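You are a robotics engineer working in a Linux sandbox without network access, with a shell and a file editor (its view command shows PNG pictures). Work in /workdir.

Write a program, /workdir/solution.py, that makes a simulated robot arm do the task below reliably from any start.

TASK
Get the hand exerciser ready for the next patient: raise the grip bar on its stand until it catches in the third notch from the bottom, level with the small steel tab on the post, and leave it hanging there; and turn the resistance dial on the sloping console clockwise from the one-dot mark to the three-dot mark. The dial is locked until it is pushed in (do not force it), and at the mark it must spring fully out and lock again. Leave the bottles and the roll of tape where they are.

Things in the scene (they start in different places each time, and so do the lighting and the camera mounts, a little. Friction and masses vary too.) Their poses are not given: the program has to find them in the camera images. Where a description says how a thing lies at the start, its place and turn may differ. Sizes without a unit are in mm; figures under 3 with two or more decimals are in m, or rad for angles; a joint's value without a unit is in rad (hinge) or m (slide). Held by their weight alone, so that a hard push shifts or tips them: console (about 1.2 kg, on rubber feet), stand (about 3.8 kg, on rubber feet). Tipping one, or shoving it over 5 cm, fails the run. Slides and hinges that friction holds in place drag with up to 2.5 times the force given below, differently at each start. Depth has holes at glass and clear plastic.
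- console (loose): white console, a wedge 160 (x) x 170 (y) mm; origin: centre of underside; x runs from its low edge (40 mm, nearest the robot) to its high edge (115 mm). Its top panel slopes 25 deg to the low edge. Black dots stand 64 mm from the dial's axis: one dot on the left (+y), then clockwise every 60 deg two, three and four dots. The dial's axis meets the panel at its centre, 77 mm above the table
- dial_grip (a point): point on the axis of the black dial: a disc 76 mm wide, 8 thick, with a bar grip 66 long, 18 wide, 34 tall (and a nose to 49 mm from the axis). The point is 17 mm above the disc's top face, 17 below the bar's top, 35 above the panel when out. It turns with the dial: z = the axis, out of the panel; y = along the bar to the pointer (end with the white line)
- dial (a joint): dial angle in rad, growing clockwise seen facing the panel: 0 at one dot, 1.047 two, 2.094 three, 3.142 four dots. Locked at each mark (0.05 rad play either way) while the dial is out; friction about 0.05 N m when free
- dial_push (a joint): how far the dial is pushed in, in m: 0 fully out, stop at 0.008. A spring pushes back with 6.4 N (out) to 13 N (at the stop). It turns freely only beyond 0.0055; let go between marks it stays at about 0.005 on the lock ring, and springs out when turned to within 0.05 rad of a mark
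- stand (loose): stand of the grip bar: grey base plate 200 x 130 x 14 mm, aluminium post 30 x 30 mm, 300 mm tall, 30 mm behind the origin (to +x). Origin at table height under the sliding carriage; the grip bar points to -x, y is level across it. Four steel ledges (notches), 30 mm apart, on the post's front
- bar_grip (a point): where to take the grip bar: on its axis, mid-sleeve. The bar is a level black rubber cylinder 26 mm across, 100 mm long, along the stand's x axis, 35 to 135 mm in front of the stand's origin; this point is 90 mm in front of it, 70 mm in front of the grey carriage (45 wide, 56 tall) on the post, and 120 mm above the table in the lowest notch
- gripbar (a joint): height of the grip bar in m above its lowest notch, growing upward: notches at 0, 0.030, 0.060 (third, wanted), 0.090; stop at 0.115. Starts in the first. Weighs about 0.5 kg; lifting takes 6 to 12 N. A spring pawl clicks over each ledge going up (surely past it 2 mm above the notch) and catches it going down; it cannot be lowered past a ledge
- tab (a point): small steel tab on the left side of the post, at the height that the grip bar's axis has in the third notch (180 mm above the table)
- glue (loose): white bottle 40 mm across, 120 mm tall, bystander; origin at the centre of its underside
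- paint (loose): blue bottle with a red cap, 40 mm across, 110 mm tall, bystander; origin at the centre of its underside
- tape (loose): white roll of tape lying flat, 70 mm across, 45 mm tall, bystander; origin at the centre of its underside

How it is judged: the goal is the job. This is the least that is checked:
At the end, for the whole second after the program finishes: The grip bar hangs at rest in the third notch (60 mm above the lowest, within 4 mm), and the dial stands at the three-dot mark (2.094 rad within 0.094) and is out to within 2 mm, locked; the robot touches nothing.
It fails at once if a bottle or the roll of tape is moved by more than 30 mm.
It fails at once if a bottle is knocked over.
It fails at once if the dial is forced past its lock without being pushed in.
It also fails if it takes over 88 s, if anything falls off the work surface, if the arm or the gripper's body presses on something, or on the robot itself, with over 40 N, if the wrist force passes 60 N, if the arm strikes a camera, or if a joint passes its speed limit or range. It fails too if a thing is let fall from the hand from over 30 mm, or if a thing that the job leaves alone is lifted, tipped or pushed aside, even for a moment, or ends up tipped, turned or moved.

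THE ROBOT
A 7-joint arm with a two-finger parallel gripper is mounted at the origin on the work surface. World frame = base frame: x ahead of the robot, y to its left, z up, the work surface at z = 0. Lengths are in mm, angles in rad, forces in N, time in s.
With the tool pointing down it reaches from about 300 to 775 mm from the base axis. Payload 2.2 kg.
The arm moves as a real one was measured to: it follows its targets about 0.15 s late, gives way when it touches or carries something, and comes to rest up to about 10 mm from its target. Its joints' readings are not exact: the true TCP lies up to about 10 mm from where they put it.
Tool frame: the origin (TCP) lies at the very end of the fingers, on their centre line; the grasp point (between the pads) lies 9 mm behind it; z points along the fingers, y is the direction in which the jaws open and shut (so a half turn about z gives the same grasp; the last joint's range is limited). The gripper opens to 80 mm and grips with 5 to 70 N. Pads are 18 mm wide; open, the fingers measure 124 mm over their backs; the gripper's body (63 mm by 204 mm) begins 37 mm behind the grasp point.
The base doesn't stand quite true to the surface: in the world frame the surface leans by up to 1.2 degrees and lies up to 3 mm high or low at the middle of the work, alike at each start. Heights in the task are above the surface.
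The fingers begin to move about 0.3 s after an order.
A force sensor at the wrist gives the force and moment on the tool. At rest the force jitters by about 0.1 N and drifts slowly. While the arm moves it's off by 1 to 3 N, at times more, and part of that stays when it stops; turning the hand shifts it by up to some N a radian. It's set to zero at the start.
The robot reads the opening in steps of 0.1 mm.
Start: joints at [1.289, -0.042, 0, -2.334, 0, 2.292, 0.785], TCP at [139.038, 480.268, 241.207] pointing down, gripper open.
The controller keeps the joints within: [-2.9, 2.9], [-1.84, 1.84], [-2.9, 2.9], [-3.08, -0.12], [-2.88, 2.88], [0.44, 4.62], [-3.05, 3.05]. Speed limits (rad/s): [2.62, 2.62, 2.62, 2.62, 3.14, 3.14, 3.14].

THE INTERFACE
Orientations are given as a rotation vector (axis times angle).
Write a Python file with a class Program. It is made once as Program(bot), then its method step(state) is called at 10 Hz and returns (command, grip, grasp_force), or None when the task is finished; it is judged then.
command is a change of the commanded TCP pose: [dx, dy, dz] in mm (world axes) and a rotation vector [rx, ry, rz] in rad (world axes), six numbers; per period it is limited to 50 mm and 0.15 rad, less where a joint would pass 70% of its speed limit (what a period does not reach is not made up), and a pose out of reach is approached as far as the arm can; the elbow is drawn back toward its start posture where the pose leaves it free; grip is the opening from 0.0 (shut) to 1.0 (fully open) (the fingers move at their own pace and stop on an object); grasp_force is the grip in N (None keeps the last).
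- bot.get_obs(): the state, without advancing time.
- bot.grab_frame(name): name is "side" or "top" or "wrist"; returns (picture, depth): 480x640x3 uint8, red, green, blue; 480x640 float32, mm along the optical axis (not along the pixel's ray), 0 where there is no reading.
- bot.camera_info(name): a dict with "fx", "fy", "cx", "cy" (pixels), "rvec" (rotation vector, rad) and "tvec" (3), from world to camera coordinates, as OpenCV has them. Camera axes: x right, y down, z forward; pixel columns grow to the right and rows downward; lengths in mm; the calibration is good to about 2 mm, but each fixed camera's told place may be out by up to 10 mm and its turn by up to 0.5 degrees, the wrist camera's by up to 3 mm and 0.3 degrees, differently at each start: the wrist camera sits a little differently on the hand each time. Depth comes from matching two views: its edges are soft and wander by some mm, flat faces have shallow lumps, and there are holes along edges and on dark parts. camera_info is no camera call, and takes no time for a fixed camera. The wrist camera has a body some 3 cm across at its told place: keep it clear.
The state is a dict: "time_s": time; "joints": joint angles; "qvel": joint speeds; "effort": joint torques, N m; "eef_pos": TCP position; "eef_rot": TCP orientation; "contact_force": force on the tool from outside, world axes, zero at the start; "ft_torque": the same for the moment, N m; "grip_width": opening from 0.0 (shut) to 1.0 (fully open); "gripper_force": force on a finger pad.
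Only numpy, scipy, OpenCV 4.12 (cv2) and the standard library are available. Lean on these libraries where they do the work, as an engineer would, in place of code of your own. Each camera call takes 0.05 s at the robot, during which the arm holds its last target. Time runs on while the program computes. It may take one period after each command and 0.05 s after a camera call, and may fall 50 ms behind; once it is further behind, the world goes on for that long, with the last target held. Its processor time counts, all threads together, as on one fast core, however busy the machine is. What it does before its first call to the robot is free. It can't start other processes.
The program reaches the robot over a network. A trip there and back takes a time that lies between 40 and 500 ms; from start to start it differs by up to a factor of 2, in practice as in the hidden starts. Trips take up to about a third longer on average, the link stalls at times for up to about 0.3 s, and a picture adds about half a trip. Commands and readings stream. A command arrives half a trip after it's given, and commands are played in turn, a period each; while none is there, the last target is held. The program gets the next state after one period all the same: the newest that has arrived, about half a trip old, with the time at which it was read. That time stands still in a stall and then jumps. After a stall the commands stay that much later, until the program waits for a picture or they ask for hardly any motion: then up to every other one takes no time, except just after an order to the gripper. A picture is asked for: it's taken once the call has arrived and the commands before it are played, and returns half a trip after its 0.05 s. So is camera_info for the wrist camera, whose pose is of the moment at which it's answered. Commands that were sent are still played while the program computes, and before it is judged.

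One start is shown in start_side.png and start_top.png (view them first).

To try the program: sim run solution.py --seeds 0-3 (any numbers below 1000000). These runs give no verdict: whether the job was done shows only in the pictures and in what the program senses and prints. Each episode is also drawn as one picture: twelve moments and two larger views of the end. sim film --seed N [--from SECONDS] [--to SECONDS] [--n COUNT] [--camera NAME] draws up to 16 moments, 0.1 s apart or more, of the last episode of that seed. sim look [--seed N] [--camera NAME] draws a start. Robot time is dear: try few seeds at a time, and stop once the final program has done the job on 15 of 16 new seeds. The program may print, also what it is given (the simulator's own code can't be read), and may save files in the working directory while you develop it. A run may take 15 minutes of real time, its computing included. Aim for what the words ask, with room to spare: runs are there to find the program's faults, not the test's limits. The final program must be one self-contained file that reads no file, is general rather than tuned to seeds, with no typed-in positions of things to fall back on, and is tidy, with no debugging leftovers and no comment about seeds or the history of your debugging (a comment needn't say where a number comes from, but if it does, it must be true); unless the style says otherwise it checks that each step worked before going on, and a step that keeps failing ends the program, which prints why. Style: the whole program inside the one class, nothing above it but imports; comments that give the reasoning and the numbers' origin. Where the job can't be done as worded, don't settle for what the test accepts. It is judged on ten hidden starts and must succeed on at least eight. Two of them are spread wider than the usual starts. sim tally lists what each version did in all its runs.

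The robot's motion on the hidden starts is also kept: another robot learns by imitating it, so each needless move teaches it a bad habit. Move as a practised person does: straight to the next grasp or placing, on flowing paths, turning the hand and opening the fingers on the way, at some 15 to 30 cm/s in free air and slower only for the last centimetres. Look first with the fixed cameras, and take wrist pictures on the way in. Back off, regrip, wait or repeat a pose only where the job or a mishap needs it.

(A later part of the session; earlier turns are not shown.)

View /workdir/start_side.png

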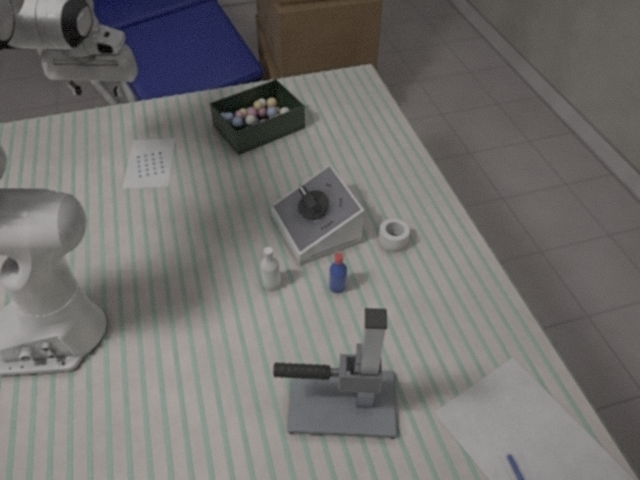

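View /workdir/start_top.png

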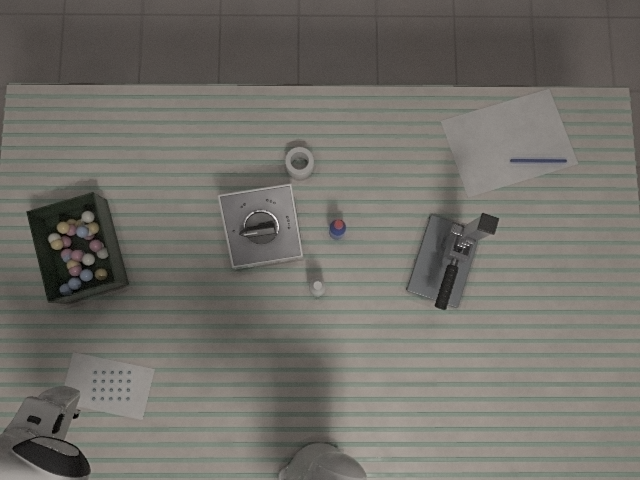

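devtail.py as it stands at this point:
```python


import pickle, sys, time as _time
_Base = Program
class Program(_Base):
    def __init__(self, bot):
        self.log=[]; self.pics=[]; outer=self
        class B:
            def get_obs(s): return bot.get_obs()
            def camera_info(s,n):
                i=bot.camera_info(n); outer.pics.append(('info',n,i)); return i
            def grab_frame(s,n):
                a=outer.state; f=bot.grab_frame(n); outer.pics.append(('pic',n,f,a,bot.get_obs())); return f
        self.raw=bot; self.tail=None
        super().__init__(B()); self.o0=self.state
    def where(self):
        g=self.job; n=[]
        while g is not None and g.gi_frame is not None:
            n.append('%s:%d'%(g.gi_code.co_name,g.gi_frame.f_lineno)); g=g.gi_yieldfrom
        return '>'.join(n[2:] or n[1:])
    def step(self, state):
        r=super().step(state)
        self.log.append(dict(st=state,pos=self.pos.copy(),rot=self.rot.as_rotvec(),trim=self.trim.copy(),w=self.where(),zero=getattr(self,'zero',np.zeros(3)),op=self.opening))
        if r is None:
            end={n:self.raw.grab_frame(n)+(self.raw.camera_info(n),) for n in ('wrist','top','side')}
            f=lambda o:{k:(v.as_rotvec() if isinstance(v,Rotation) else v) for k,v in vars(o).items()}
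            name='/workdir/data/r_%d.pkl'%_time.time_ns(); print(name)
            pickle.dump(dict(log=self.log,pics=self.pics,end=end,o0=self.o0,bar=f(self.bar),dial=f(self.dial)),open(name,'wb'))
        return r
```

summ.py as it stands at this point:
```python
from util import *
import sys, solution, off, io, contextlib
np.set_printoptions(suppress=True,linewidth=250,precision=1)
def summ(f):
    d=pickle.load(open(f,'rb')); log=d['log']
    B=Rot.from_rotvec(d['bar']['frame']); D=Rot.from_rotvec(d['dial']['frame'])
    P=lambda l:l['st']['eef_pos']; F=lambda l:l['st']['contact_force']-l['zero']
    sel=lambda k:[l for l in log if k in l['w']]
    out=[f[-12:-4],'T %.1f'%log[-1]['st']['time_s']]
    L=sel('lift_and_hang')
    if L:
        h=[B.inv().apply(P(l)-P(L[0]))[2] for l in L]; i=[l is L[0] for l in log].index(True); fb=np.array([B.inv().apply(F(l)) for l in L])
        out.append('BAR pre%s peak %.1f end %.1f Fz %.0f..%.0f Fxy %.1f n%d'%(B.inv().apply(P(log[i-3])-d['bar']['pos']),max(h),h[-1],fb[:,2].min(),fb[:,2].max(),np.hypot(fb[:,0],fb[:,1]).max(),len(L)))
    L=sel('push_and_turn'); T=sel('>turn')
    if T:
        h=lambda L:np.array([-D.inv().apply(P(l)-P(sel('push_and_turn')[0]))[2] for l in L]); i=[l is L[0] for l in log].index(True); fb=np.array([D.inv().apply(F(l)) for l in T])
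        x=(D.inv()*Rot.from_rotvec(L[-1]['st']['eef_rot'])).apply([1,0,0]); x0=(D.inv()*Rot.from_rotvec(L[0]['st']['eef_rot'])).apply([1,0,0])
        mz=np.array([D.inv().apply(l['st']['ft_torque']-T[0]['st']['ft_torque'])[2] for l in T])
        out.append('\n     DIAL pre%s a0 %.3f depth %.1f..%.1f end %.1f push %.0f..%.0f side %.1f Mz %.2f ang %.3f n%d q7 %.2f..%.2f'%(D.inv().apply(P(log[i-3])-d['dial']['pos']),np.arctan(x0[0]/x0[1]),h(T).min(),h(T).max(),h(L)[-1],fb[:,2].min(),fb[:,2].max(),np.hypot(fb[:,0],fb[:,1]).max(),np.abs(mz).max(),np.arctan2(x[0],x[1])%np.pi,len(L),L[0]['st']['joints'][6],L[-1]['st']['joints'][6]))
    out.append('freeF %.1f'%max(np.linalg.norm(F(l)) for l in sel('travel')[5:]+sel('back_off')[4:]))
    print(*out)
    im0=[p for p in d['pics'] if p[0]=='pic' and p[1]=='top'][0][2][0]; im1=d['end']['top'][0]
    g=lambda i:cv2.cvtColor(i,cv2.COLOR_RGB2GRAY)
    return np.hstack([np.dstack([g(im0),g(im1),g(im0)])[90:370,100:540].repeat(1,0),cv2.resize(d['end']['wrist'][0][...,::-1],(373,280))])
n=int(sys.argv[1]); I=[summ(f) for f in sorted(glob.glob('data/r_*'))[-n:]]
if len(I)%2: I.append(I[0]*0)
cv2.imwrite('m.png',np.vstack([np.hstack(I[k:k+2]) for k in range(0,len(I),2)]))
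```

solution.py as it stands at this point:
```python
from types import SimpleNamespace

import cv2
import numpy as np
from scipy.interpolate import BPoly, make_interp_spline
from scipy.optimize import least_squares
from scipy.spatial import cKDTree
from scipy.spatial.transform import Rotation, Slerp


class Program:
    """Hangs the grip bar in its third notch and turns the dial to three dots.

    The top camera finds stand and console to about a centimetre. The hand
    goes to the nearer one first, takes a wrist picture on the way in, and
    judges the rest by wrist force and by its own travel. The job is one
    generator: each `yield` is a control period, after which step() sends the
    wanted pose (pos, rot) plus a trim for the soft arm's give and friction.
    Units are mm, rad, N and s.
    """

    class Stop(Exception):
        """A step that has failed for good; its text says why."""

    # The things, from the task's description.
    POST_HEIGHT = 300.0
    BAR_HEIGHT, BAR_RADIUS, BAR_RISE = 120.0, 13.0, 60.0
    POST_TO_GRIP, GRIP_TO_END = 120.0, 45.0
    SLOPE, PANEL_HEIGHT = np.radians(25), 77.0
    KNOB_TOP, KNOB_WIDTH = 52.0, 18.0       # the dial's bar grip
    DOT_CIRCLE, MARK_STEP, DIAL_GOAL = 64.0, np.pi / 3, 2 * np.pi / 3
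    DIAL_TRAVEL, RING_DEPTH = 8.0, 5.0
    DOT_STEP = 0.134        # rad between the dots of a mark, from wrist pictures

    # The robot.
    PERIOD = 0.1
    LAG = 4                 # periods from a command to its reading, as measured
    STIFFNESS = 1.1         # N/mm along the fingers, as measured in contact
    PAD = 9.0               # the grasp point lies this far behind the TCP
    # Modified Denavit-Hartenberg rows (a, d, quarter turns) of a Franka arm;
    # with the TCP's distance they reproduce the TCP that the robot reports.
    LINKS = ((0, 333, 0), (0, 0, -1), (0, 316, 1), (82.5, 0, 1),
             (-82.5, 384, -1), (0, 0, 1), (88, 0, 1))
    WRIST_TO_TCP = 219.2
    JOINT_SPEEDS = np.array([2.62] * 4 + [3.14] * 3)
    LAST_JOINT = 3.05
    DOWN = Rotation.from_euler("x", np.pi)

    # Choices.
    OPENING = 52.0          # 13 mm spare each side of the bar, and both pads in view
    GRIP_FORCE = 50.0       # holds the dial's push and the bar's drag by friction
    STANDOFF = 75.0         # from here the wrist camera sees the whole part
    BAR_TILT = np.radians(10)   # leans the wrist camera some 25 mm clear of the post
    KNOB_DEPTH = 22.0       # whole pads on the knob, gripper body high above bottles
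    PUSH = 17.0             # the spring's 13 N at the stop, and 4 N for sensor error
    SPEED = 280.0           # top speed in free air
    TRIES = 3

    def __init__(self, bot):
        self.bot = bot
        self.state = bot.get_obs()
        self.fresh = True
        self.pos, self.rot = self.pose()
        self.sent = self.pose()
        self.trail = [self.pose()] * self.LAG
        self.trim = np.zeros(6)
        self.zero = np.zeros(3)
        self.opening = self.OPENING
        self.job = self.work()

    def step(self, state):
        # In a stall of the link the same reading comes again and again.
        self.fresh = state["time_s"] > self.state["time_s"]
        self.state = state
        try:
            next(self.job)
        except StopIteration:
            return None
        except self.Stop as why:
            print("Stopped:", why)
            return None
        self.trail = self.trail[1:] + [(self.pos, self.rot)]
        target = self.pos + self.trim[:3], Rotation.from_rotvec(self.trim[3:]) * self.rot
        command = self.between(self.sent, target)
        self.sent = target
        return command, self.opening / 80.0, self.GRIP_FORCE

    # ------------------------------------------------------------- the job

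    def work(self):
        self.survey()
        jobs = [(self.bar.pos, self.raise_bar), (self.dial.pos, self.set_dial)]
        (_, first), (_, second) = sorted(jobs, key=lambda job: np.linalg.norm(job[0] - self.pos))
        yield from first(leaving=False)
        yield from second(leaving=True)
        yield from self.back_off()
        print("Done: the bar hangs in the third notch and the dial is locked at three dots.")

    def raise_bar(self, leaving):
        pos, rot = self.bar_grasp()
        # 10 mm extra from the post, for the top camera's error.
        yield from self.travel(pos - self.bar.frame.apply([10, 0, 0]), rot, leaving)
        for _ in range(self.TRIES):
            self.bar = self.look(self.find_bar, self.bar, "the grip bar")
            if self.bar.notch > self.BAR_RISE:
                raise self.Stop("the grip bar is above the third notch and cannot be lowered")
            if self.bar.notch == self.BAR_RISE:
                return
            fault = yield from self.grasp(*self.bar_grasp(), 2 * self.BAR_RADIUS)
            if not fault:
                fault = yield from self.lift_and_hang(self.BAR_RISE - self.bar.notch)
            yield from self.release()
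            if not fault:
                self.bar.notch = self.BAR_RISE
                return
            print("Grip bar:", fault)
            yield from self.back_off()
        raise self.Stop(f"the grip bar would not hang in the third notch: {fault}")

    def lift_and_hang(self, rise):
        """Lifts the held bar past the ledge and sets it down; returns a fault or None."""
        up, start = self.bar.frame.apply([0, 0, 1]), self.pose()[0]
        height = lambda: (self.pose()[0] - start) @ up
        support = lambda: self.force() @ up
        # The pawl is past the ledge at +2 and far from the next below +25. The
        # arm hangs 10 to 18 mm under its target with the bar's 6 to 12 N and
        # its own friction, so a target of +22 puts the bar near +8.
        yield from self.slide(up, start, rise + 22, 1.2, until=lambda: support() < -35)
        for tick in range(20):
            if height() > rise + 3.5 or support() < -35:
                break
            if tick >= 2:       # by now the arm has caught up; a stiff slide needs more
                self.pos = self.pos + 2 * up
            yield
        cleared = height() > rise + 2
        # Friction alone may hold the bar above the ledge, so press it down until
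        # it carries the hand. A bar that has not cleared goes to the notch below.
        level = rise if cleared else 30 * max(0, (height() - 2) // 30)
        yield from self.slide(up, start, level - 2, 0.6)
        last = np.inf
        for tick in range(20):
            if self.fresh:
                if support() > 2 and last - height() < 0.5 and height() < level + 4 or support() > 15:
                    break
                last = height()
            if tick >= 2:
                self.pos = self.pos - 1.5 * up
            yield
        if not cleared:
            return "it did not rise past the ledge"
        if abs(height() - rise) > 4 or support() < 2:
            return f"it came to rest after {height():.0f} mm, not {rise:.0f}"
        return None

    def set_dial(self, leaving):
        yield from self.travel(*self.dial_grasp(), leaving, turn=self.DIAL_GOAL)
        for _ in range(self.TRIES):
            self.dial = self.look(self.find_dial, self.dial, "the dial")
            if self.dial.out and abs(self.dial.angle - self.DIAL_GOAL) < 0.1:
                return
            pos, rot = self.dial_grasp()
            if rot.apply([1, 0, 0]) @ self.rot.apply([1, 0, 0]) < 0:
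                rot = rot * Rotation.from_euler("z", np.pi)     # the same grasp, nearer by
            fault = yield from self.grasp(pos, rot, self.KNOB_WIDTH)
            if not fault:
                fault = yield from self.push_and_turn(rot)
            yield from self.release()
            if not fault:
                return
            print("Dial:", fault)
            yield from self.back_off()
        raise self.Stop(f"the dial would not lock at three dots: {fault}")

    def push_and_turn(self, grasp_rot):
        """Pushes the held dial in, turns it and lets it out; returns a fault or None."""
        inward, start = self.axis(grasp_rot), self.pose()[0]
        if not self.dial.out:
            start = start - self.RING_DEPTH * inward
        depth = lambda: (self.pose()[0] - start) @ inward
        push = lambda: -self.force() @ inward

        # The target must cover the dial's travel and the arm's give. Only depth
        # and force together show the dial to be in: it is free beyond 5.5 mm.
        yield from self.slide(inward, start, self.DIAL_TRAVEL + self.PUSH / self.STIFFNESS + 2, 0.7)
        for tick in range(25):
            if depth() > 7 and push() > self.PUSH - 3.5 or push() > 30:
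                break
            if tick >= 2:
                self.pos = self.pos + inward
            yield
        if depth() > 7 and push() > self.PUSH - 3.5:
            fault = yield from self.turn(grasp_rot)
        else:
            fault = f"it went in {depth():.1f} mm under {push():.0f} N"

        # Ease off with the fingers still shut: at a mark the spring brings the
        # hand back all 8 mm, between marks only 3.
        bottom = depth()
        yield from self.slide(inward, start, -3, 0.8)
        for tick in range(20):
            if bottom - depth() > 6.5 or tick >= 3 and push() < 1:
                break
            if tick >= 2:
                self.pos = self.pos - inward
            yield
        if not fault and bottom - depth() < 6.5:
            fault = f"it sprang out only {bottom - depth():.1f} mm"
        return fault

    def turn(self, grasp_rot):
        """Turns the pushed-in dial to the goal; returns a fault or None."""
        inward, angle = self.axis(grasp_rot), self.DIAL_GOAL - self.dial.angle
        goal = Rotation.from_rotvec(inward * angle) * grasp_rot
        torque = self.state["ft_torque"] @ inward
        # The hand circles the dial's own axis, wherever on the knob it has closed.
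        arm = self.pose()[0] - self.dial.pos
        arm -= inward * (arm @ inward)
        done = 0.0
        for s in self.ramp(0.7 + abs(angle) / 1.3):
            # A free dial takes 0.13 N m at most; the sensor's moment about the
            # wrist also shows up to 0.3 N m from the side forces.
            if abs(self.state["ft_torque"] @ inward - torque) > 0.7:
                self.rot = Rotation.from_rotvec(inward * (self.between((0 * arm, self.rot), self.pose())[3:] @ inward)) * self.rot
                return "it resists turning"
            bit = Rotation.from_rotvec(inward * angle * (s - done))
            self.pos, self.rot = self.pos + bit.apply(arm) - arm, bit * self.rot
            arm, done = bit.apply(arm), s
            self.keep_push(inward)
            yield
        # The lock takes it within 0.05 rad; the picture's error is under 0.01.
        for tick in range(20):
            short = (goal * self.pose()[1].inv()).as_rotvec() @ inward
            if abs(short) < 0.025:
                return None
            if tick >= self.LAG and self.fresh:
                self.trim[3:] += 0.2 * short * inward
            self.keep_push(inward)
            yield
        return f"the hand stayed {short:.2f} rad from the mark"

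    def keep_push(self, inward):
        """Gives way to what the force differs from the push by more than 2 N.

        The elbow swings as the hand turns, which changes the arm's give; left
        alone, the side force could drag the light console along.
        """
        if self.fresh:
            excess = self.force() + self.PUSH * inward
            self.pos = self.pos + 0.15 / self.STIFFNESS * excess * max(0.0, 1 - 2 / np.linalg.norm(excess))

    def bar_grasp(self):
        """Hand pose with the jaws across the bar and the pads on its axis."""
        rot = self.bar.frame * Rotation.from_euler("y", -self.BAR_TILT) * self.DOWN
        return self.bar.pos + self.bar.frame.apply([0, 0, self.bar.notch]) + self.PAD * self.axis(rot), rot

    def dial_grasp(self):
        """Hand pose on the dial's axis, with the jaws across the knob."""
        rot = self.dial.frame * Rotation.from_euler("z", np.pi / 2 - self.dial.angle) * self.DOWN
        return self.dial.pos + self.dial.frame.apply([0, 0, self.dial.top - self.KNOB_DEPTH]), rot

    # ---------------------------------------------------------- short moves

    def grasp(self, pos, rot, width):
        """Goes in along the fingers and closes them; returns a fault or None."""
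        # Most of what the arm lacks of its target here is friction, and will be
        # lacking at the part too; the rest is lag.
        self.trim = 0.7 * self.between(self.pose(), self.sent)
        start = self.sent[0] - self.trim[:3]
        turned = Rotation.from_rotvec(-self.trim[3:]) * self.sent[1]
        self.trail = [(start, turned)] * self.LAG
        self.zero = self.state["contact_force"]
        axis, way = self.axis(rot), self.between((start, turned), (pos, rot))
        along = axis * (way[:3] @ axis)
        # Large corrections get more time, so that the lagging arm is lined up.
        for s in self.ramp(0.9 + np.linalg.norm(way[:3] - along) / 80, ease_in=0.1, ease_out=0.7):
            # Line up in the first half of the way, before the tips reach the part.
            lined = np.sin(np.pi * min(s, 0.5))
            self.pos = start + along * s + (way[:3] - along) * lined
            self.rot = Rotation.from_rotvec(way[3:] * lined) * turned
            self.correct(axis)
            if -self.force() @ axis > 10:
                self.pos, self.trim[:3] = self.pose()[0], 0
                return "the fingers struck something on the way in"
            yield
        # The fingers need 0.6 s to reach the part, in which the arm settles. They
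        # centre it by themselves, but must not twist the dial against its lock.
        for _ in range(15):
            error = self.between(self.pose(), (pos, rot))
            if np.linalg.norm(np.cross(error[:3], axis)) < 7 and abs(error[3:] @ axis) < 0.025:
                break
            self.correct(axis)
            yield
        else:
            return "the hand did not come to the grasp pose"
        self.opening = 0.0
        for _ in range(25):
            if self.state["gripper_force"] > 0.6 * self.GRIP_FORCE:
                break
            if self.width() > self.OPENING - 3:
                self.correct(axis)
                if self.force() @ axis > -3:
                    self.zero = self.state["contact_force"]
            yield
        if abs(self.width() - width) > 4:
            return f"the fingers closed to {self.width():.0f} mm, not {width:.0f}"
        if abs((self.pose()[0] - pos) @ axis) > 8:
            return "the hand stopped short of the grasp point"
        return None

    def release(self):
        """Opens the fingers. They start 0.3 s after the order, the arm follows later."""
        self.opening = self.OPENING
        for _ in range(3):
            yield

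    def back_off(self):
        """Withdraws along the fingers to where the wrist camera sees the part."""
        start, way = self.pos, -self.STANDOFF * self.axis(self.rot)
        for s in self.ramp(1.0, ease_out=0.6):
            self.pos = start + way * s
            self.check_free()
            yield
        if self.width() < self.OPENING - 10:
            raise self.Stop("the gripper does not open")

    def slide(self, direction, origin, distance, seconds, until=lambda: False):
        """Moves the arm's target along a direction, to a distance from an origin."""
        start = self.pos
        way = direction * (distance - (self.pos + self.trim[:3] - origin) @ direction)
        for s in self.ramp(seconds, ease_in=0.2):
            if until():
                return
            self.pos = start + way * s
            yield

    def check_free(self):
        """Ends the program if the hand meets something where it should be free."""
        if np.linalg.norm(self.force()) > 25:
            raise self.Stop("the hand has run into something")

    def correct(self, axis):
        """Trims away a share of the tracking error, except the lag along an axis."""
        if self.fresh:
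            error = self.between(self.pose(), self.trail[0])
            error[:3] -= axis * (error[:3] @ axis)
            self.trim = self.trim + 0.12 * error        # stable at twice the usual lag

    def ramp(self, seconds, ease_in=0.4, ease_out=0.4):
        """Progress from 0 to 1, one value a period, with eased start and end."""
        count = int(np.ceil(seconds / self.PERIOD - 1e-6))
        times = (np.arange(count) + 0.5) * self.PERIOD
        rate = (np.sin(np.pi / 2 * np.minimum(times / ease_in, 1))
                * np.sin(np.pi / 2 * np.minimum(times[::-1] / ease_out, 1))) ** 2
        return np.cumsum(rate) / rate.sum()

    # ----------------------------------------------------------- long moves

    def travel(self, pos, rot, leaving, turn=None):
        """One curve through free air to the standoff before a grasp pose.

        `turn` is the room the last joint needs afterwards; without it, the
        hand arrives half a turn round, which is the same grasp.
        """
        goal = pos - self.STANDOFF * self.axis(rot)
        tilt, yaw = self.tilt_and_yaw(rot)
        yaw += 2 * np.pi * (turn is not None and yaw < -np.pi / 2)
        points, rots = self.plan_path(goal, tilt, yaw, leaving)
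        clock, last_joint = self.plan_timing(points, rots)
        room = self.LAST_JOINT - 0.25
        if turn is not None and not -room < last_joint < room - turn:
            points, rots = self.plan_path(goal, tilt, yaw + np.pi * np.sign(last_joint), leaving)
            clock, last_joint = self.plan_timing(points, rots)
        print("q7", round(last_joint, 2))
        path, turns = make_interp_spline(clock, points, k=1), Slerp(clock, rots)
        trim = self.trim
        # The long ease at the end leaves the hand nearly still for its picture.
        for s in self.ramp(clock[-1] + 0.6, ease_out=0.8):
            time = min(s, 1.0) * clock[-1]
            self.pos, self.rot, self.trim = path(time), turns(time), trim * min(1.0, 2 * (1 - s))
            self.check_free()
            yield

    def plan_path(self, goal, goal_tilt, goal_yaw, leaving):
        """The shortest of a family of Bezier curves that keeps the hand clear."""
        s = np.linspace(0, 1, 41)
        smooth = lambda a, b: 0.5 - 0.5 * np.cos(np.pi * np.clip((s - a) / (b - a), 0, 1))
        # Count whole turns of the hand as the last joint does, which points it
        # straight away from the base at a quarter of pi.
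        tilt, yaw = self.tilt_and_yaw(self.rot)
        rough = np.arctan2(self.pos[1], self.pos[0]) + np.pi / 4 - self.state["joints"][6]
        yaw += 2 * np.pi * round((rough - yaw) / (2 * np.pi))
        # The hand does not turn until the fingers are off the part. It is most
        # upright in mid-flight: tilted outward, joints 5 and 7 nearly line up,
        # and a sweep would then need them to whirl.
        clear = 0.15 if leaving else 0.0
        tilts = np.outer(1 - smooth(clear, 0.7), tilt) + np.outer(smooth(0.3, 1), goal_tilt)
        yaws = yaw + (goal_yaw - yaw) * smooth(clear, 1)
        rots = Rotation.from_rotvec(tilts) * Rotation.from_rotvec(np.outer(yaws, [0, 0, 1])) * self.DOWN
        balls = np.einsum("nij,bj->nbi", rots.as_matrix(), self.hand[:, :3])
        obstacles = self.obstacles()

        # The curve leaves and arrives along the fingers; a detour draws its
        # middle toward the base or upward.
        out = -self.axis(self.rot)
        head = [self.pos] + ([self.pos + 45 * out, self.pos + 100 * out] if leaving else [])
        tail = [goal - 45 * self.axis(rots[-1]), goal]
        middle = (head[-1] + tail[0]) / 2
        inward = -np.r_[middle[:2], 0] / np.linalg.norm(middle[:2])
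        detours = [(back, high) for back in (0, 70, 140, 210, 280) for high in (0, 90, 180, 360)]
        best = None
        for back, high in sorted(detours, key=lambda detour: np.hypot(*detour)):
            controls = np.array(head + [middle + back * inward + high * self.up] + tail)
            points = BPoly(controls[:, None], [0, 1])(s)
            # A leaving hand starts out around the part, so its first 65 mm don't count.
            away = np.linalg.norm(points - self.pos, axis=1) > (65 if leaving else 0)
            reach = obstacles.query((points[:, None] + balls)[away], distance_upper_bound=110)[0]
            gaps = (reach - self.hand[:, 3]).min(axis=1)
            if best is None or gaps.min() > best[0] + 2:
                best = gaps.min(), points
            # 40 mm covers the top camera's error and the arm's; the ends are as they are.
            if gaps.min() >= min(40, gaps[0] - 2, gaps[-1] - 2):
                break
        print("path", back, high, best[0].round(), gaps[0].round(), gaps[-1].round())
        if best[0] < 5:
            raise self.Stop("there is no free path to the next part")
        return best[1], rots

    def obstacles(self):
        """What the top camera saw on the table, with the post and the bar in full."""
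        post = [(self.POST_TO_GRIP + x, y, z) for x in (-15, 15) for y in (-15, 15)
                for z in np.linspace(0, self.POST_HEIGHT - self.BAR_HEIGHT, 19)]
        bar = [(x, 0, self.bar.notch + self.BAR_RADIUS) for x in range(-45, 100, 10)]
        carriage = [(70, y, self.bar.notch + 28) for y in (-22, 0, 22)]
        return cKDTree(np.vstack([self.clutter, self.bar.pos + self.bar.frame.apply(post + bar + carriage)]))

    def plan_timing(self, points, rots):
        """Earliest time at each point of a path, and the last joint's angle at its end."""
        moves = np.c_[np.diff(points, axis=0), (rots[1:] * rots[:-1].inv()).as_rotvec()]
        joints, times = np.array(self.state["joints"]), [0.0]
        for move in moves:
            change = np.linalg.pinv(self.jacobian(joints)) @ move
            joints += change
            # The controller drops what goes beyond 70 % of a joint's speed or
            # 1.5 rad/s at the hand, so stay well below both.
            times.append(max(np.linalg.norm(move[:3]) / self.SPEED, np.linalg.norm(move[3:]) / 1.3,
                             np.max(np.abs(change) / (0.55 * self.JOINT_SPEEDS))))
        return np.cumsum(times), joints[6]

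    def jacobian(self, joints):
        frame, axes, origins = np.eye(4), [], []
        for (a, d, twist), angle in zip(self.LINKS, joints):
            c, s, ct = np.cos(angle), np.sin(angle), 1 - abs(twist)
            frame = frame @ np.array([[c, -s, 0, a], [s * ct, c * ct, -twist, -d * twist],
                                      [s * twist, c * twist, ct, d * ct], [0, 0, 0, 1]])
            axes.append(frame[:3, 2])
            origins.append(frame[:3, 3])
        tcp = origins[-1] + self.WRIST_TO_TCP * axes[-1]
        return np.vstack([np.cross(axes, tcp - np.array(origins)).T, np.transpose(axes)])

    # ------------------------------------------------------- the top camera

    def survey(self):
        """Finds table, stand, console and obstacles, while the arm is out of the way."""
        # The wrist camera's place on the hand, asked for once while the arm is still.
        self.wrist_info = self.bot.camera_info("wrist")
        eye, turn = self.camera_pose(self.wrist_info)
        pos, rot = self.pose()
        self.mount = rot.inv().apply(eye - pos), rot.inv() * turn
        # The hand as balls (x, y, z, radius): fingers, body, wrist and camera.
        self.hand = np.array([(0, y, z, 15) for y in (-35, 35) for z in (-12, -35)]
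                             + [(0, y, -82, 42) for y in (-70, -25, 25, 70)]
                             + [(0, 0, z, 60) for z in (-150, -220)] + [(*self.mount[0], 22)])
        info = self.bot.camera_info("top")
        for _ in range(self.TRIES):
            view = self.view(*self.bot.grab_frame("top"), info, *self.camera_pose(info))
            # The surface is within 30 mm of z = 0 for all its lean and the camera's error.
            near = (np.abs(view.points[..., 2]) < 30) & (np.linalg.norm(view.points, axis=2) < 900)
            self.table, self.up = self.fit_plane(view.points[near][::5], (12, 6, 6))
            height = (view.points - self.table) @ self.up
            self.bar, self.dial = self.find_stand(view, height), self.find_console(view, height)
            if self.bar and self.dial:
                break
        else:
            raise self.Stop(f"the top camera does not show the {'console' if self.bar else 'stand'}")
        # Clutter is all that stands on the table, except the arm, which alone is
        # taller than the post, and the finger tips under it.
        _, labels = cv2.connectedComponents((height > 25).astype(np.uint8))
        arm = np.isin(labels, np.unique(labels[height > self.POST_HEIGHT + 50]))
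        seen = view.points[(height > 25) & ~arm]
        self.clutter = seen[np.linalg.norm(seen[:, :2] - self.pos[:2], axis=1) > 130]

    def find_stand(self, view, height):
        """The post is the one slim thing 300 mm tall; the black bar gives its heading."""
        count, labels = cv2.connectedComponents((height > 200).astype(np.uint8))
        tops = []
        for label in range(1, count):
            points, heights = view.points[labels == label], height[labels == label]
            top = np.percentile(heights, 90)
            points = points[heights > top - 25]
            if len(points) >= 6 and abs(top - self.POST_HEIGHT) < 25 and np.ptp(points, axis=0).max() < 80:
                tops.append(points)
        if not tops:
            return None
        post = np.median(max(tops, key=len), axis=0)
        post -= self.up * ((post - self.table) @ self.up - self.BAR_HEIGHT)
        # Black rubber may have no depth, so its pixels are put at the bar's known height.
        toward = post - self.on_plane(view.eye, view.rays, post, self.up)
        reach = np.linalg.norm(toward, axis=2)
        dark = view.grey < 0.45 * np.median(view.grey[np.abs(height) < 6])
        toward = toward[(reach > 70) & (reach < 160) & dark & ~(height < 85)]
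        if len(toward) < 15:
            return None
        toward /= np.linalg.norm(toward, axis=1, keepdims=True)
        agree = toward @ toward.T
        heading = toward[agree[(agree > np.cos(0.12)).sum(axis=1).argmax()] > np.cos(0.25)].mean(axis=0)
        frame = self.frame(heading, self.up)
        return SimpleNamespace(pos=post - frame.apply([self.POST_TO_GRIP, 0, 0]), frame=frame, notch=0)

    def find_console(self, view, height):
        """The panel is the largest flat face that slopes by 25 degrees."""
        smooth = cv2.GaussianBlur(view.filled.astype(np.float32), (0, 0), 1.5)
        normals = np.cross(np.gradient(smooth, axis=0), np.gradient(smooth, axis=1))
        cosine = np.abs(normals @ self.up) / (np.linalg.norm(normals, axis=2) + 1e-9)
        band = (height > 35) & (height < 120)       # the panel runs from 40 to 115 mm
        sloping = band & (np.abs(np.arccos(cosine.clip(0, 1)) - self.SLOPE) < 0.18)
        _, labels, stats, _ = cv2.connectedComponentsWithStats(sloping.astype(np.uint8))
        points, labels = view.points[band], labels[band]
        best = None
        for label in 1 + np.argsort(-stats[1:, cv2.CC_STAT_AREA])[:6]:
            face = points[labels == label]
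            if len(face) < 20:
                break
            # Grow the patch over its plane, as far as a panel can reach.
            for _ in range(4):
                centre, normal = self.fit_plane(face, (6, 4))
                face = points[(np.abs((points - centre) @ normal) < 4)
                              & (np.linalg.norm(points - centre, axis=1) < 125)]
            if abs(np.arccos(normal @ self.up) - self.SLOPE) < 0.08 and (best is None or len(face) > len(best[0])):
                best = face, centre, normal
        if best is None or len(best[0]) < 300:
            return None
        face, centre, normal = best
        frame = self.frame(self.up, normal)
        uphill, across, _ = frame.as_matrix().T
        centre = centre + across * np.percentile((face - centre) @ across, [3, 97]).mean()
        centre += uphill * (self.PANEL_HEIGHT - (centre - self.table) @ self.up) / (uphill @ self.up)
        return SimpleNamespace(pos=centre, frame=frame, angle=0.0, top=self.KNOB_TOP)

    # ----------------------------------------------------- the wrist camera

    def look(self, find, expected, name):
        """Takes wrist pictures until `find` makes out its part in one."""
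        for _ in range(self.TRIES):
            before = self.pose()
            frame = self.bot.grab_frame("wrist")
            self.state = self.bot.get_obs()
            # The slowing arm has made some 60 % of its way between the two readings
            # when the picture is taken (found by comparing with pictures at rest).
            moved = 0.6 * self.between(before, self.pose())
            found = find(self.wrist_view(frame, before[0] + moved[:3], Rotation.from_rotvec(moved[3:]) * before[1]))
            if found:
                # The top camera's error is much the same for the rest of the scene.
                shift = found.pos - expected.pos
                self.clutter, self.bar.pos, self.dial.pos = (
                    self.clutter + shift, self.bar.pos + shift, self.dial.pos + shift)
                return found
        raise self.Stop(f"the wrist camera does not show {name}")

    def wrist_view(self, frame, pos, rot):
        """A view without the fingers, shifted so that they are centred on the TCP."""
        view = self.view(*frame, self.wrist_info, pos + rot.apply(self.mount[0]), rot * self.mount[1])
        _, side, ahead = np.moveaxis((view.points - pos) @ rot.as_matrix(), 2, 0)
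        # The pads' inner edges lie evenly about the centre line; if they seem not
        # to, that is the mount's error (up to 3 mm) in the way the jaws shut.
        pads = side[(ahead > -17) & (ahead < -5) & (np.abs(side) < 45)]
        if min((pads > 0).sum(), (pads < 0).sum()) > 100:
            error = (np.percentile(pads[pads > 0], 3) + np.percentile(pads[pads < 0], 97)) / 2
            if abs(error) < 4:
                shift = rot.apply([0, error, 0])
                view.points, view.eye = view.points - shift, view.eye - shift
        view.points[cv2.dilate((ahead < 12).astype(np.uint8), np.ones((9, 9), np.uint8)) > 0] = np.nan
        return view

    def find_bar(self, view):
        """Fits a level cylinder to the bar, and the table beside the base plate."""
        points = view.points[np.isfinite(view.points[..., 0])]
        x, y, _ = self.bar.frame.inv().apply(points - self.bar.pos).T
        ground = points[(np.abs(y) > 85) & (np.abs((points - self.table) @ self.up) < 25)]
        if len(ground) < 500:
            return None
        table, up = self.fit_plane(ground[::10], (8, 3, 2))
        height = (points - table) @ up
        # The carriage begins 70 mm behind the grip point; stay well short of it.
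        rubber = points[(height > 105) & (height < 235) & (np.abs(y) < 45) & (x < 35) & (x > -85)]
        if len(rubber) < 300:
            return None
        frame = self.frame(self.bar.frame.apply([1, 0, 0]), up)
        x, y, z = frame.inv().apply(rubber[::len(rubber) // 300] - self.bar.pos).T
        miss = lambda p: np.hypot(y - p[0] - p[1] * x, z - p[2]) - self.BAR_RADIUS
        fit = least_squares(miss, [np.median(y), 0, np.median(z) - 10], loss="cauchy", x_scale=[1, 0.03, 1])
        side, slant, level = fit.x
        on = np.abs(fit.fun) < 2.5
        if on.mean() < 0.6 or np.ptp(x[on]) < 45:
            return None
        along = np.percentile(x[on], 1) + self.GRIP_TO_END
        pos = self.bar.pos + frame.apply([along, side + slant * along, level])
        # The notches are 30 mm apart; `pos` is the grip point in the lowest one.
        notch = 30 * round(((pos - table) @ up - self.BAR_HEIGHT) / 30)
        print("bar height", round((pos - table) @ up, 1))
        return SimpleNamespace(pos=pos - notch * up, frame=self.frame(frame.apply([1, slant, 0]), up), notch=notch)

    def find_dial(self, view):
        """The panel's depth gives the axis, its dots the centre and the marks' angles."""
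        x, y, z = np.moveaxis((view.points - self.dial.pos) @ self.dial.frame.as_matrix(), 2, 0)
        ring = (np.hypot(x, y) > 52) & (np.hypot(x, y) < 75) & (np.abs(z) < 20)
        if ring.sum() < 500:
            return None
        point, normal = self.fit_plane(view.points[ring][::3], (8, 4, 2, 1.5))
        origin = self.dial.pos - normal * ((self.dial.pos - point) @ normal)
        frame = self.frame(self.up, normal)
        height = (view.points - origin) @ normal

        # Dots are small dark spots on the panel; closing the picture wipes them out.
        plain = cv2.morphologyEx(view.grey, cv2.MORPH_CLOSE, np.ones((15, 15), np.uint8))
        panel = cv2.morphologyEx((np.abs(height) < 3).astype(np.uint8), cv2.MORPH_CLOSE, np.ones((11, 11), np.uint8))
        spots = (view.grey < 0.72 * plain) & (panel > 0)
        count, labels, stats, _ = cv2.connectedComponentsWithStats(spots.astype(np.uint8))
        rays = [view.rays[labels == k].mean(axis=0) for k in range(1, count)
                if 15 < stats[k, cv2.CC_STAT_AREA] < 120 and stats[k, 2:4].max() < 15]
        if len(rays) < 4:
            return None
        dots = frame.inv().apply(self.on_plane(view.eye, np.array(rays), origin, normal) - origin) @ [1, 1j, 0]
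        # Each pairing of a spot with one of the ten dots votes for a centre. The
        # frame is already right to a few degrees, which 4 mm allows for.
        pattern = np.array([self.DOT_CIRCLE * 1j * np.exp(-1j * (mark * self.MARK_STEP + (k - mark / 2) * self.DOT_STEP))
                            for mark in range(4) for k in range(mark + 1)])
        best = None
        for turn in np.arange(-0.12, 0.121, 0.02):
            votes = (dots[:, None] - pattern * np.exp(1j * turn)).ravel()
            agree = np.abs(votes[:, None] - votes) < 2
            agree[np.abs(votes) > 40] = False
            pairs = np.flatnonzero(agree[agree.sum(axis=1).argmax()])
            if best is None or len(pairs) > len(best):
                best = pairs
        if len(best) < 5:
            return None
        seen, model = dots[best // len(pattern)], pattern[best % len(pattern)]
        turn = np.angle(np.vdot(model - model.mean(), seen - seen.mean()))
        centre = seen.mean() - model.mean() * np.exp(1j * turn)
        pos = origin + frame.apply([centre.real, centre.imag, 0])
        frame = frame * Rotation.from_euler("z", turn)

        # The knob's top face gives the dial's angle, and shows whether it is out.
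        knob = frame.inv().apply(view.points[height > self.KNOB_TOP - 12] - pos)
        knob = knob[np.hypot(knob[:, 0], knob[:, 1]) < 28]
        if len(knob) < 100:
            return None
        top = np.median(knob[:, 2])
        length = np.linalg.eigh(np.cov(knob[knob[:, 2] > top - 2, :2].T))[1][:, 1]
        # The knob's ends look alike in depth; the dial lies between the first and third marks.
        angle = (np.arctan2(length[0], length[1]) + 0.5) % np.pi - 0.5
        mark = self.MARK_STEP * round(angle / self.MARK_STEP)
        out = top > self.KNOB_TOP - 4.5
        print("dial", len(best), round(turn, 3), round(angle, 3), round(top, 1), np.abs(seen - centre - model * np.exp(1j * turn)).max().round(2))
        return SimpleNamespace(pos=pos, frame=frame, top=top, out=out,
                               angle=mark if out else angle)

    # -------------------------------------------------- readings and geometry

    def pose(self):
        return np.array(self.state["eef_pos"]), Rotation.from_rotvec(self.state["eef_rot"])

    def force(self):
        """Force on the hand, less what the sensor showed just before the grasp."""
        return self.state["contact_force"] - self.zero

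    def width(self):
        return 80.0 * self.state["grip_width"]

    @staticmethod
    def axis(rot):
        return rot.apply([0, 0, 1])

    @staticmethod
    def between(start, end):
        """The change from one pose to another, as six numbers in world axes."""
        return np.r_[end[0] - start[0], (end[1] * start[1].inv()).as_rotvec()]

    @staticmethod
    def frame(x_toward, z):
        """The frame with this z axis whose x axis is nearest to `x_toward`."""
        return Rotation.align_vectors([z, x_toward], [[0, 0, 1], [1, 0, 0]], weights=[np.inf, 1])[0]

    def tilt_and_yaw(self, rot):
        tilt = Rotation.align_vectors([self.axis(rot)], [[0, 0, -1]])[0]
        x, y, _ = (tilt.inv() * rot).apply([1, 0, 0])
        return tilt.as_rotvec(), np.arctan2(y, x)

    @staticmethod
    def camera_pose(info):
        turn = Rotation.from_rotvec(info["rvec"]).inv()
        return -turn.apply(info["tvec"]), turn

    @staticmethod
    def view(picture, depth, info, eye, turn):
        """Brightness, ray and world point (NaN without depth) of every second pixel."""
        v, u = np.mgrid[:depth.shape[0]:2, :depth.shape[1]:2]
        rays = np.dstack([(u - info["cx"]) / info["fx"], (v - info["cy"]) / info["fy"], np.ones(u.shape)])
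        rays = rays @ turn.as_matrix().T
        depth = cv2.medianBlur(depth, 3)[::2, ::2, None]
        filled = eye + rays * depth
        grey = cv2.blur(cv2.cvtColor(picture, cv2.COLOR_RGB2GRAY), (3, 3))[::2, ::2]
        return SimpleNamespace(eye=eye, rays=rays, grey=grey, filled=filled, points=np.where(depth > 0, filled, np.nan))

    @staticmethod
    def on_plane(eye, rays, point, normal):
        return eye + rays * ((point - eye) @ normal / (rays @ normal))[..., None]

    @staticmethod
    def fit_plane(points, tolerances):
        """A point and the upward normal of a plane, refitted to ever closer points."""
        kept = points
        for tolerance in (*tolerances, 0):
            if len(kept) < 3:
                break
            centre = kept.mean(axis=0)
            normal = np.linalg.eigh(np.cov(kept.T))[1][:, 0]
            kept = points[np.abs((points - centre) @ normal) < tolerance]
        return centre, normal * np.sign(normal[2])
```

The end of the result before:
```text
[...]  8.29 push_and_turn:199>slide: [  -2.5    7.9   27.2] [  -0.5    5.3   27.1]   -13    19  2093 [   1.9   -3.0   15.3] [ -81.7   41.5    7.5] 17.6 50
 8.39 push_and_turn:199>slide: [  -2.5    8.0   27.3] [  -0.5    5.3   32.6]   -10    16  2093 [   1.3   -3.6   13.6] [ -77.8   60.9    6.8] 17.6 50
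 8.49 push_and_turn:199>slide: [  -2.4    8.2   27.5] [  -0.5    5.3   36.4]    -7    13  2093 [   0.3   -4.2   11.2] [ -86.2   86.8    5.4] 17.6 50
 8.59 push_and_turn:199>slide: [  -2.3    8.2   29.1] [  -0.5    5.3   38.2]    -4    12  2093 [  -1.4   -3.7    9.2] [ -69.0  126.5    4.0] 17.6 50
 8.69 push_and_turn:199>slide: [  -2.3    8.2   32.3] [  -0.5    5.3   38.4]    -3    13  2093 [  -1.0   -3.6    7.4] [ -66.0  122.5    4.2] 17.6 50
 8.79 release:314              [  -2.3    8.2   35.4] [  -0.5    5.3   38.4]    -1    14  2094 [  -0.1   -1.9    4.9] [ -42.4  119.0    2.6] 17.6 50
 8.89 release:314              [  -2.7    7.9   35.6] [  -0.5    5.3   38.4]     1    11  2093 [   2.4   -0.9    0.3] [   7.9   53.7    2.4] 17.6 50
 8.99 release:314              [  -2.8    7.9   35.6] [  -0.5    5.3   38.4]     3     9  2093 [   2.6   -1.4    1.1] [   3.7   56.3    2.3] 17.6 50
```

```bash
cd /workdir; cat > edit2.py <<'E'
s=open('solution.py').read()
def rep(a,b):
    global s
    assert s.count(a)==1,a
    s=s.replace(a,b)
def sec(a,b,new):
    global s
    i=s.index(a); j=s.index(b,i); s=s[:i]+new+s[j:]
rep("""        self.zero = np.zeros(3)
""","""        self.forces, self.zero = [np.zeros(3)] * 3, np.zeros(3)
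""")
rep("""        self.state = state
        try:""","""        self.state = state
        if self.fresh:
            self.forces = self.forces[1:] + [state["contact_force"]]
        try:""")
rep("""        \"\"\"Force on the hand, less what the sensor showed just before the grasp.\"\"\"
        return self.state["contact_force"] - self.zero
""","""        \"\"\"Force on the hand, less what the sensor showed just before the grasp.

        The median of three readings drops the spike of a touch or a click.
        \"\"\"
        return np.median(self.forces, axis=0) - self.zero
""")
sec("        # The pawl is past the ledge","    def set_dial",'''        # The pawl is past the ledge at +2, and the next is at +30. The arm hangs
        # 10 to 18 mm under its target with the bar's 6 to 12 N and its own
        # friction, so a target of +23 puts the bar near +8. A pull of over
        # 25 N this far out would begin to tip the stand.
        jammed = lambda: support() < -25
        yield from self.slide(up, start, rise + 23, 1.3, until=jammed)
        yield from self.creep(2 * up, 24, until=lambda: height() > rise + 3.5 or jammed())
        cleared = height() > rise + 2
        # Friction alone may hold the bar above the ledge, so press it down until
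        # it carries the hand. A bar that has not cleared goes to the notch below.
        level = rise if cleared else 30 * max(0, (height() - 2) // 30)
        seated = lambda: support() > 2 and abs(height() - level) < 4 and self.speed(up) < 5
        yield from self.slide(up, start, level - 2, 0.8)
        yield from self.creep(-1.5 * up, 15, until=lambda: seated() or support() > 15)
        if not cleared:
            return "it did not rise past the ledge"
        if not seated():
            return f"it came to rest after {height():.0f} mm, not {rise:.0f}"
        return None

''')
sec("        # The target must cover the dial","    def bar_grasp",'''        # The target must cover the dial's travel, the arm's give and 2 mm for its
        # friction. Only depth and force together show the dial to be in: it is
        # free beyond 5.5 mm, where the spring pushes with 11 N.
        is_in = lambda: depth() > 7 and push() > 12
        yield from self.slide(inward, start, self.DIAL_TRAVEL + self.PUSH / self.STIFFNESS + 2, 0.9)
        yield from self.creep(1.5 * inward, 15, until=lambda: is_in() or push() > 25)
        if is_in():
            fault = yield from self.turn(grasp_rot)
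        else:
            fault = f"it went in {depth():.1f} mm under {push():.0f} N"

        # Ease off with the fingers still shut: at a mark the spring brings the
        # hand back all 8 mm, between marks only 3. Never pull: the console is light.
        bottom = depth()
        is_out = lambda: bottom - depth() > 6.5
        yield from self.slide(inward, start, -2, 0.9)
        yield from self.creep(-inward, 8, until=lambda: is_out() or push() < -1)
        if not fault and not is_out():
            fault = f"it sprang out only {bottom - depth():.1f} mm"
        return fault

    def turn(self, grasp_rot):
        """Turns the pushed-in dial to the goal; returns a fault or None."""
        inward, angle = self.axis(grasp_rot), self.DIAL_GOAL - self.dial.angle
        goal = Rotation.from_rotvec(inward * angle) * grasp_rot
        torque = self.state["ft_torque"] @ inward
        # The hand circles the dial's own axis, wherever on the knob it has closed.
        arm = self.pose()[0] - self.dial.pos
        arm -= inward * (arm @ inward)
        for share in np.diff(self.ramp(0.7 + abs(angle) / 1.3), prepend=0):
            # A free dial takes 0.13 N m at most; side forces were seen to add 0.3.
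            if abs(self.state["ft_torque"] @ inward - torque) > 0.7:
                self.rot, self.trim[3:] = self.pose()[1], 0
                return "it resists turning"
            bit = Rotation.from_rotvec(inward * angle * share)
            self.pos, self.rot = self.pos + bit.apply(arm) - arm, bit * self.rot
            arm = bit.apply(arm)
            self.give_way(inward, self.PUSH)
            yield
        # The lock takes the dial within 0.05 rad; half of that is left for the
        # picture's error and the give of the pads.
        for tick in range(20):
            short = (goal * self.pose()[1].inv()).as_rotvec() @ inward
            if abs(short) < 0.025:
                return None
            if self.fresh and tick >= 2 and abs(short) < 0.1:
                self.trim[3:] += 0.2 * short * inward
            self.give_way(inward, self.PUSH)
            yield
        return f"the hand stayed {short:.2f} rad from the mark"

''')
sec("    def slide(self","    def check_free",'''    def slide(self, direction, origin, distance, seconds, until=lambda: False):
        """Moves the held part's way, until the target is at a distance from an origin.

        The end is slow, since that is where the part meets its stop.
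        """
        way = direction * (distance - (self.pos + self.trim[:3] - origin) @ direction)
        for share in np.diff(self.ramp(seconds, ease_in=0.2, ease_out=0.6), prepend=0):
            if until():
                return
            self.pos = self.pos + way * share
            self.give_way(direction)
            yield

    def creep(self, step, limit, until):
        """Waits for a condition; adds small steps to the target while the arm is stuck."""
        size = np.linalg.norm(step)
        for tick in range(25):
            if until():
                return
            if self.fresh and tick >= 2 and limit > 0 and self.speed(step / size) < 8:
                self.pos, limit = self.pos + step, limit - size
            self.give_way(step / size)
            yield

    def give_way(self, direction, push=None):
        """Yields to side forces, which could drag stand or console, and keeps up a push.

        The first 2.5 N may be the sensor's error and are left alone.
        """
        if self.fresh:
            along = self.force() @ direction
            side = self.force() - along * direction
            excess = side * (1 - 2.5 / max(np.linalg.norm(side), 2.5))
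            if push:
                excess += direction * (along - np.clip(along, -push - 4, -push + 1))
            self.pos = self.pos + 0.15 * excess / self.STIFFNESS

''')
rep("""> 25:
            raise self.Stop("the hand has run""","""> 20:
            raise self.Stop("the hand has run""")
rep("""            self.trim = self.trim + 0.12 * error        # stable at twice the usual lag
""","""            # The gain is stable at twice the usual lag; errors beyond the 4 mm
            # of the arm's friction are only lag.
            error[:3] *= 4 / max(np.linalg.norm(error[:3]), 4)
            self.trim = self.trim + 0.12 * error
""")
rep("""        yaw += 2 * np.pi * (turn is not None and yaw < -np.pi / 2)
""","")
rep("""    def width(self):""","""    def speed(self, direction):
        return abs(self.jacobian(self.state["joints"])[:3] @ self.state["qvel"] @ direction)

    def width(self):""")
sec("        ring = (np.hypot","        origin = self.dial.pos",'''        near = (np.hypot(x, y) < 80) & (np.abs(z) < 45)
        if near.sum() < 500:
            return None
        # Most of this is panel, so the median finds it whatever the top camera's error.
        near &= np.abs(z - np.median(z[near])) < 8
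        point, normal = self.fit_plane(view.points[near][::5], (4, 2, 1.5))
''')
rep("""        # Each pairing of a spot with one of the ten dots votes for a centre. The
        # frame is already right to a few degrees, which 4 mm allows for.
""","""        # Each pairing of a spot with one of the ten dots votes for a centre. The
        # slope gives the heading only roughly, so a range of turns is tried.
""")
rep("np.arange(-0.12, 0.121, 0.02)","np.arange(-0.24, 0.25, 0.02)")
rep("""        ground = points[(np.abs(y) > 85) & (np.abs((points - self.table) @ self.up) < 25)]
        if len(ground) < 500:
            return None
        table, up = self.fit_plane(ground[::10], (8, 3, 2))
""","""        height = (points - self.table) @ self.up
        ground = (np.abs(y) > 85) & (np.abs(height) < 40)
        if ground.sum() < 500:
            return None
        ground &= np.abs(height - np.median(height[ground])) < 10
        table, up = self.fit_plane(points[ground][::10], (5, 3, 2))
""")
open('solution.py','w').write(s)

t=open('devtail.py').read()
t=t.replace("    def where(self):","""    def look(self, find, expected, name):
        r=super().look(find, expected, name); self.found=getattr(self,'found',{}); self.found[name[-3:]]=dict(pos=r.pos.copy(),frame=r.frame.as_rotvec())
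        return r
    def where(self):""").replace("bar=f(self.bar),dial=f(self.dial)","bar=self.found.get('bar',f(self.bar)),dial=self.found.get('ial',f(self.dial))").replace("self.raw=bot;","self.found={}; self.raw=bot;")
open('devtail.py','w').write(t)
t=open('summ.py').read()
t=t.replace("    print(*out)\n","")
t=t.replace("    return np.hstack([np.dstack","""    info=[p for p in d['pics'] if p[0]=='info' and p[1]=='top'][0][2]
    Pg=solution.Program(off.Bot(d['o0'],[p for p in d['pics'] if p[0]=='pic' and p[1]=='top'][0][2]+(info,),[p for p in d['pics'] if p[0]=='info' and p[1]=='wrist'][0][2])); Pg.survey()
    def proj(X): return cv2.projectPoints(np.array(X,float),info['rvec'],info['tvec'],np.array([[info['fx'],0,info['cx']],[0,info['fy'],info['cy']],[0,0,1]]),None)[0][:,0]
    C=list(Pg.dial.pos+Pg.dial.frame.apply([[x,y,0] for x in(-85,85) for y in (-82,82)]))+[Pg.bar.pos+Pg.bar.frame.apply([120,0,180])]
    mv=[]
    for u,v in proj(C).round().astype(int):
        up=lambda a:cv2.resize(a,None,fx=8,fy=8,interpolation=cv2.INTER_CUBIC)
        r=cv2.matchTemplate(up(g(im1)[v-13:v+13,u-13:u+13]),up(g(im0)[v-9:v+9,u-9:u+9]),cv2.TM_CCOEFF_NORMED); _,m,_,xy=cv2.minMaxLoc(r)
        mv.append('%.1f'%(np.hypot(xy[0]-32,xy[1]-32)/8*2.3) if m>0.85 else '-')
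    print(*out,'moved(console x4,post)',*mv)
    return np.hstack([np.dstack""")
open('summ.py','w').write(t)
E
python3 edit2.py; cat solution.py devtail.py > dev.py; sim run dev.py --seeds 3-6; python3 summ.py 7
```

```text
seed 3: ran (26.64 s)
  peaks (forces smoothed over 0.04 s; joint_speed as a share of its limit): {'wrist_N': 15.62, 'joint_speed': 0.7}
  printed:
    path 0 0 55.0 inf 55.0
    q7 2.0
    bar height 119.8
    path 0 0 32.0 32.0 55.0
    q7 -0.57
    dial 8 0.018 -0.002 50.1 1.0
    Dial: the fingers closed to 1 mm, not 18
    dial 9 0.026 -0.005 50.2 0.45
    Dial: the fingers closed to 0 mm, not 18
    dial 9 0.026 0.002 50.2 0.99
    Dial: the fingers closed to 0 mm, not 18
    Stopped: the dial would not lock at three dots: the fingers closed to 0 mm, not 18
    /workdir/data/r_1799220145675024927.pkl
seed 4: ran (19.79 s)
  peaks (forces smoothed over 0.04 s; joint_speed as a share of its limit): {'wrist_N': 27.2, 'joint_speed': 0.37}
  printed:
    path 0 0 56.0 inf 56.0
    q7 0.34
    dial 7 -0.006 0.025 50.3 0.16
    path 0 0 39.0 39.0 55.0
    q7 0.76
    bar height 120.0
    Done: the bar hangs in the third notch and the dial is locked at three dots.
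    /workdir/data/r_1799220135856622340.pkl
seed 5: ran (19.24 s)
  peaks (forces smoothed over 0.04 s; joint_speed as a share of its limit): {'wrist_N': 24.58, 'joint_speed': 0.46}
  printed:
    path 0 0 53.0 inf 53.0
    q7 1.69
    bar height 120.5
    path 0 0 33.0 33.0 58.0
    path 0 0 34.0 34.0 58.0
    q7 0.94
    dial 9 0.065 0.011 50.4 1.01
    Done: the bar hangs in the third notch and the dial is locked at three dots.
    /workdir/data/r_1799220134328703302.pkl
seed 6: ran (18.81 s)
  peaks (forces smoothed over 0.04 s; joint_speed as a share of its limit): {'wrist_N': 21.98, 'joint_speed': 0.42}
  printed:
    path 0 0 58.0 inf 58.0
    q7 0.68
    dial 10 -0.03 -0.024 50.3 0.29
    path 0 0 42.0 42.0 55.0
    q7 1.46
    bar height 120.0
    Done: the bar hangs in the third notch and the dial is locked at three dots.
    /workdir/data/r_1799220134149899288.pkl
seed 3 drawn, picture: /workdir/pics/film_17_3.png
seed 4 drawn, picture: /workdir/pics/film_17_4.png
seed 5 drawn, picture: /workdir/pics/film_17_5.png
seed 6 drawn, picture: /workdir/pics/film_17_6.png
4 run
41041011 T 29.4 BAR pre[ 5.6  1.7 -8.8] peak 78.8 end 60.0 Fz -14..7 Fxy 6.7 n74 freeF 4.6 moved(console x4,post) 4.2 3.3 4.0 3.6 0.3
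75648649 T 16.7 BAR pre[ 2.5  0.  -7. ] peak 68.5 end 59.9 Fz -15..6 Fxy 9.4 n21 
     DIAL pre[-1.6  6.  36.4] a0 -0.006 depth 8.2..8.8 end 3.1 push 15..29 side 6.7 Mz 0.07 ang 2.093 n41 q7 0.37..2.10 freeF 5.5 moved(console x4,post) 2.5 2.1 2.7 2.0 0.4
95934539 T 17.9 BAR pre[ 10.3  14.1 -11.7] peak 66.4 end 60.1 Fz -15..11 Fxy 13.9 n22 
     DIAL pre[ 2.9 -1.2 30.7] a0 -0.003 depth 8.4..9.0 end 1.7 push 13..24 side 7.8 Mz 0.29 ang 2.089 n46 q7 -2.22..-0.18 freeF 11.2 moved(console x4,post) - - 1.0 0.9 0.3
49899288 T 16.9 BAR pre[  2.6  -0.3 -11.4] peak 71.8 end 59.6 Fz -13..15 Fxy 6.9 n22 
     DIAL pre[ 1.9  0.3 29.7] a0 -0.002 depth 7.9..8.3 end 1.4 push 18..24 side 6.9 Mz 0.13 ang 2.094 n45 q7 0.71..2.16 freeF 4.7 moved(console x4,post) 1.2 1.7 - 1.5 0.3
28703302 T 17.4 BAR pre[ 1.   1.8 -6.7] peak 71.4 end 60.2 Fz -13..7 Fxy 8.8 n23 
     DIAL pre[ 2.3 -0.5 30.2] a0 0.005 depth 8.5..8.9 end 3.4 push 18..25 side 6.3 Mz 0.26 ang 2.098 n47 q7 0.87..2.92 freeF 7.0 moved(console x4,post) - - 1.2 1.5 0.4
56622340 T 18.0 BAR pre[ 2.1  0.7 -7.9] peak 71.8 end 59.8 Fz -8..6 Fxy 9.2 n22 
     DIAL pre[ 1.2  0.5 31. ] a0 0.004 depth 8.3..8.7 end 4.6 push 14..22 side 4.8 Mz 0.19 ang 2.109 n49 q7 0.37..2.16 freeF 3.5 moved(console x4,post) 2.0 1.7 1.7 1.5 0.3
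75024927 T 24.7 BAR pre[ 1.3  1.2 -6.6] peak 70.6 end 60.1 Fz -14..10 Fxy 12.4 n22 freeF 8.5 moved(console x4,post) - 2.1 2.0 1.5 0.0
```

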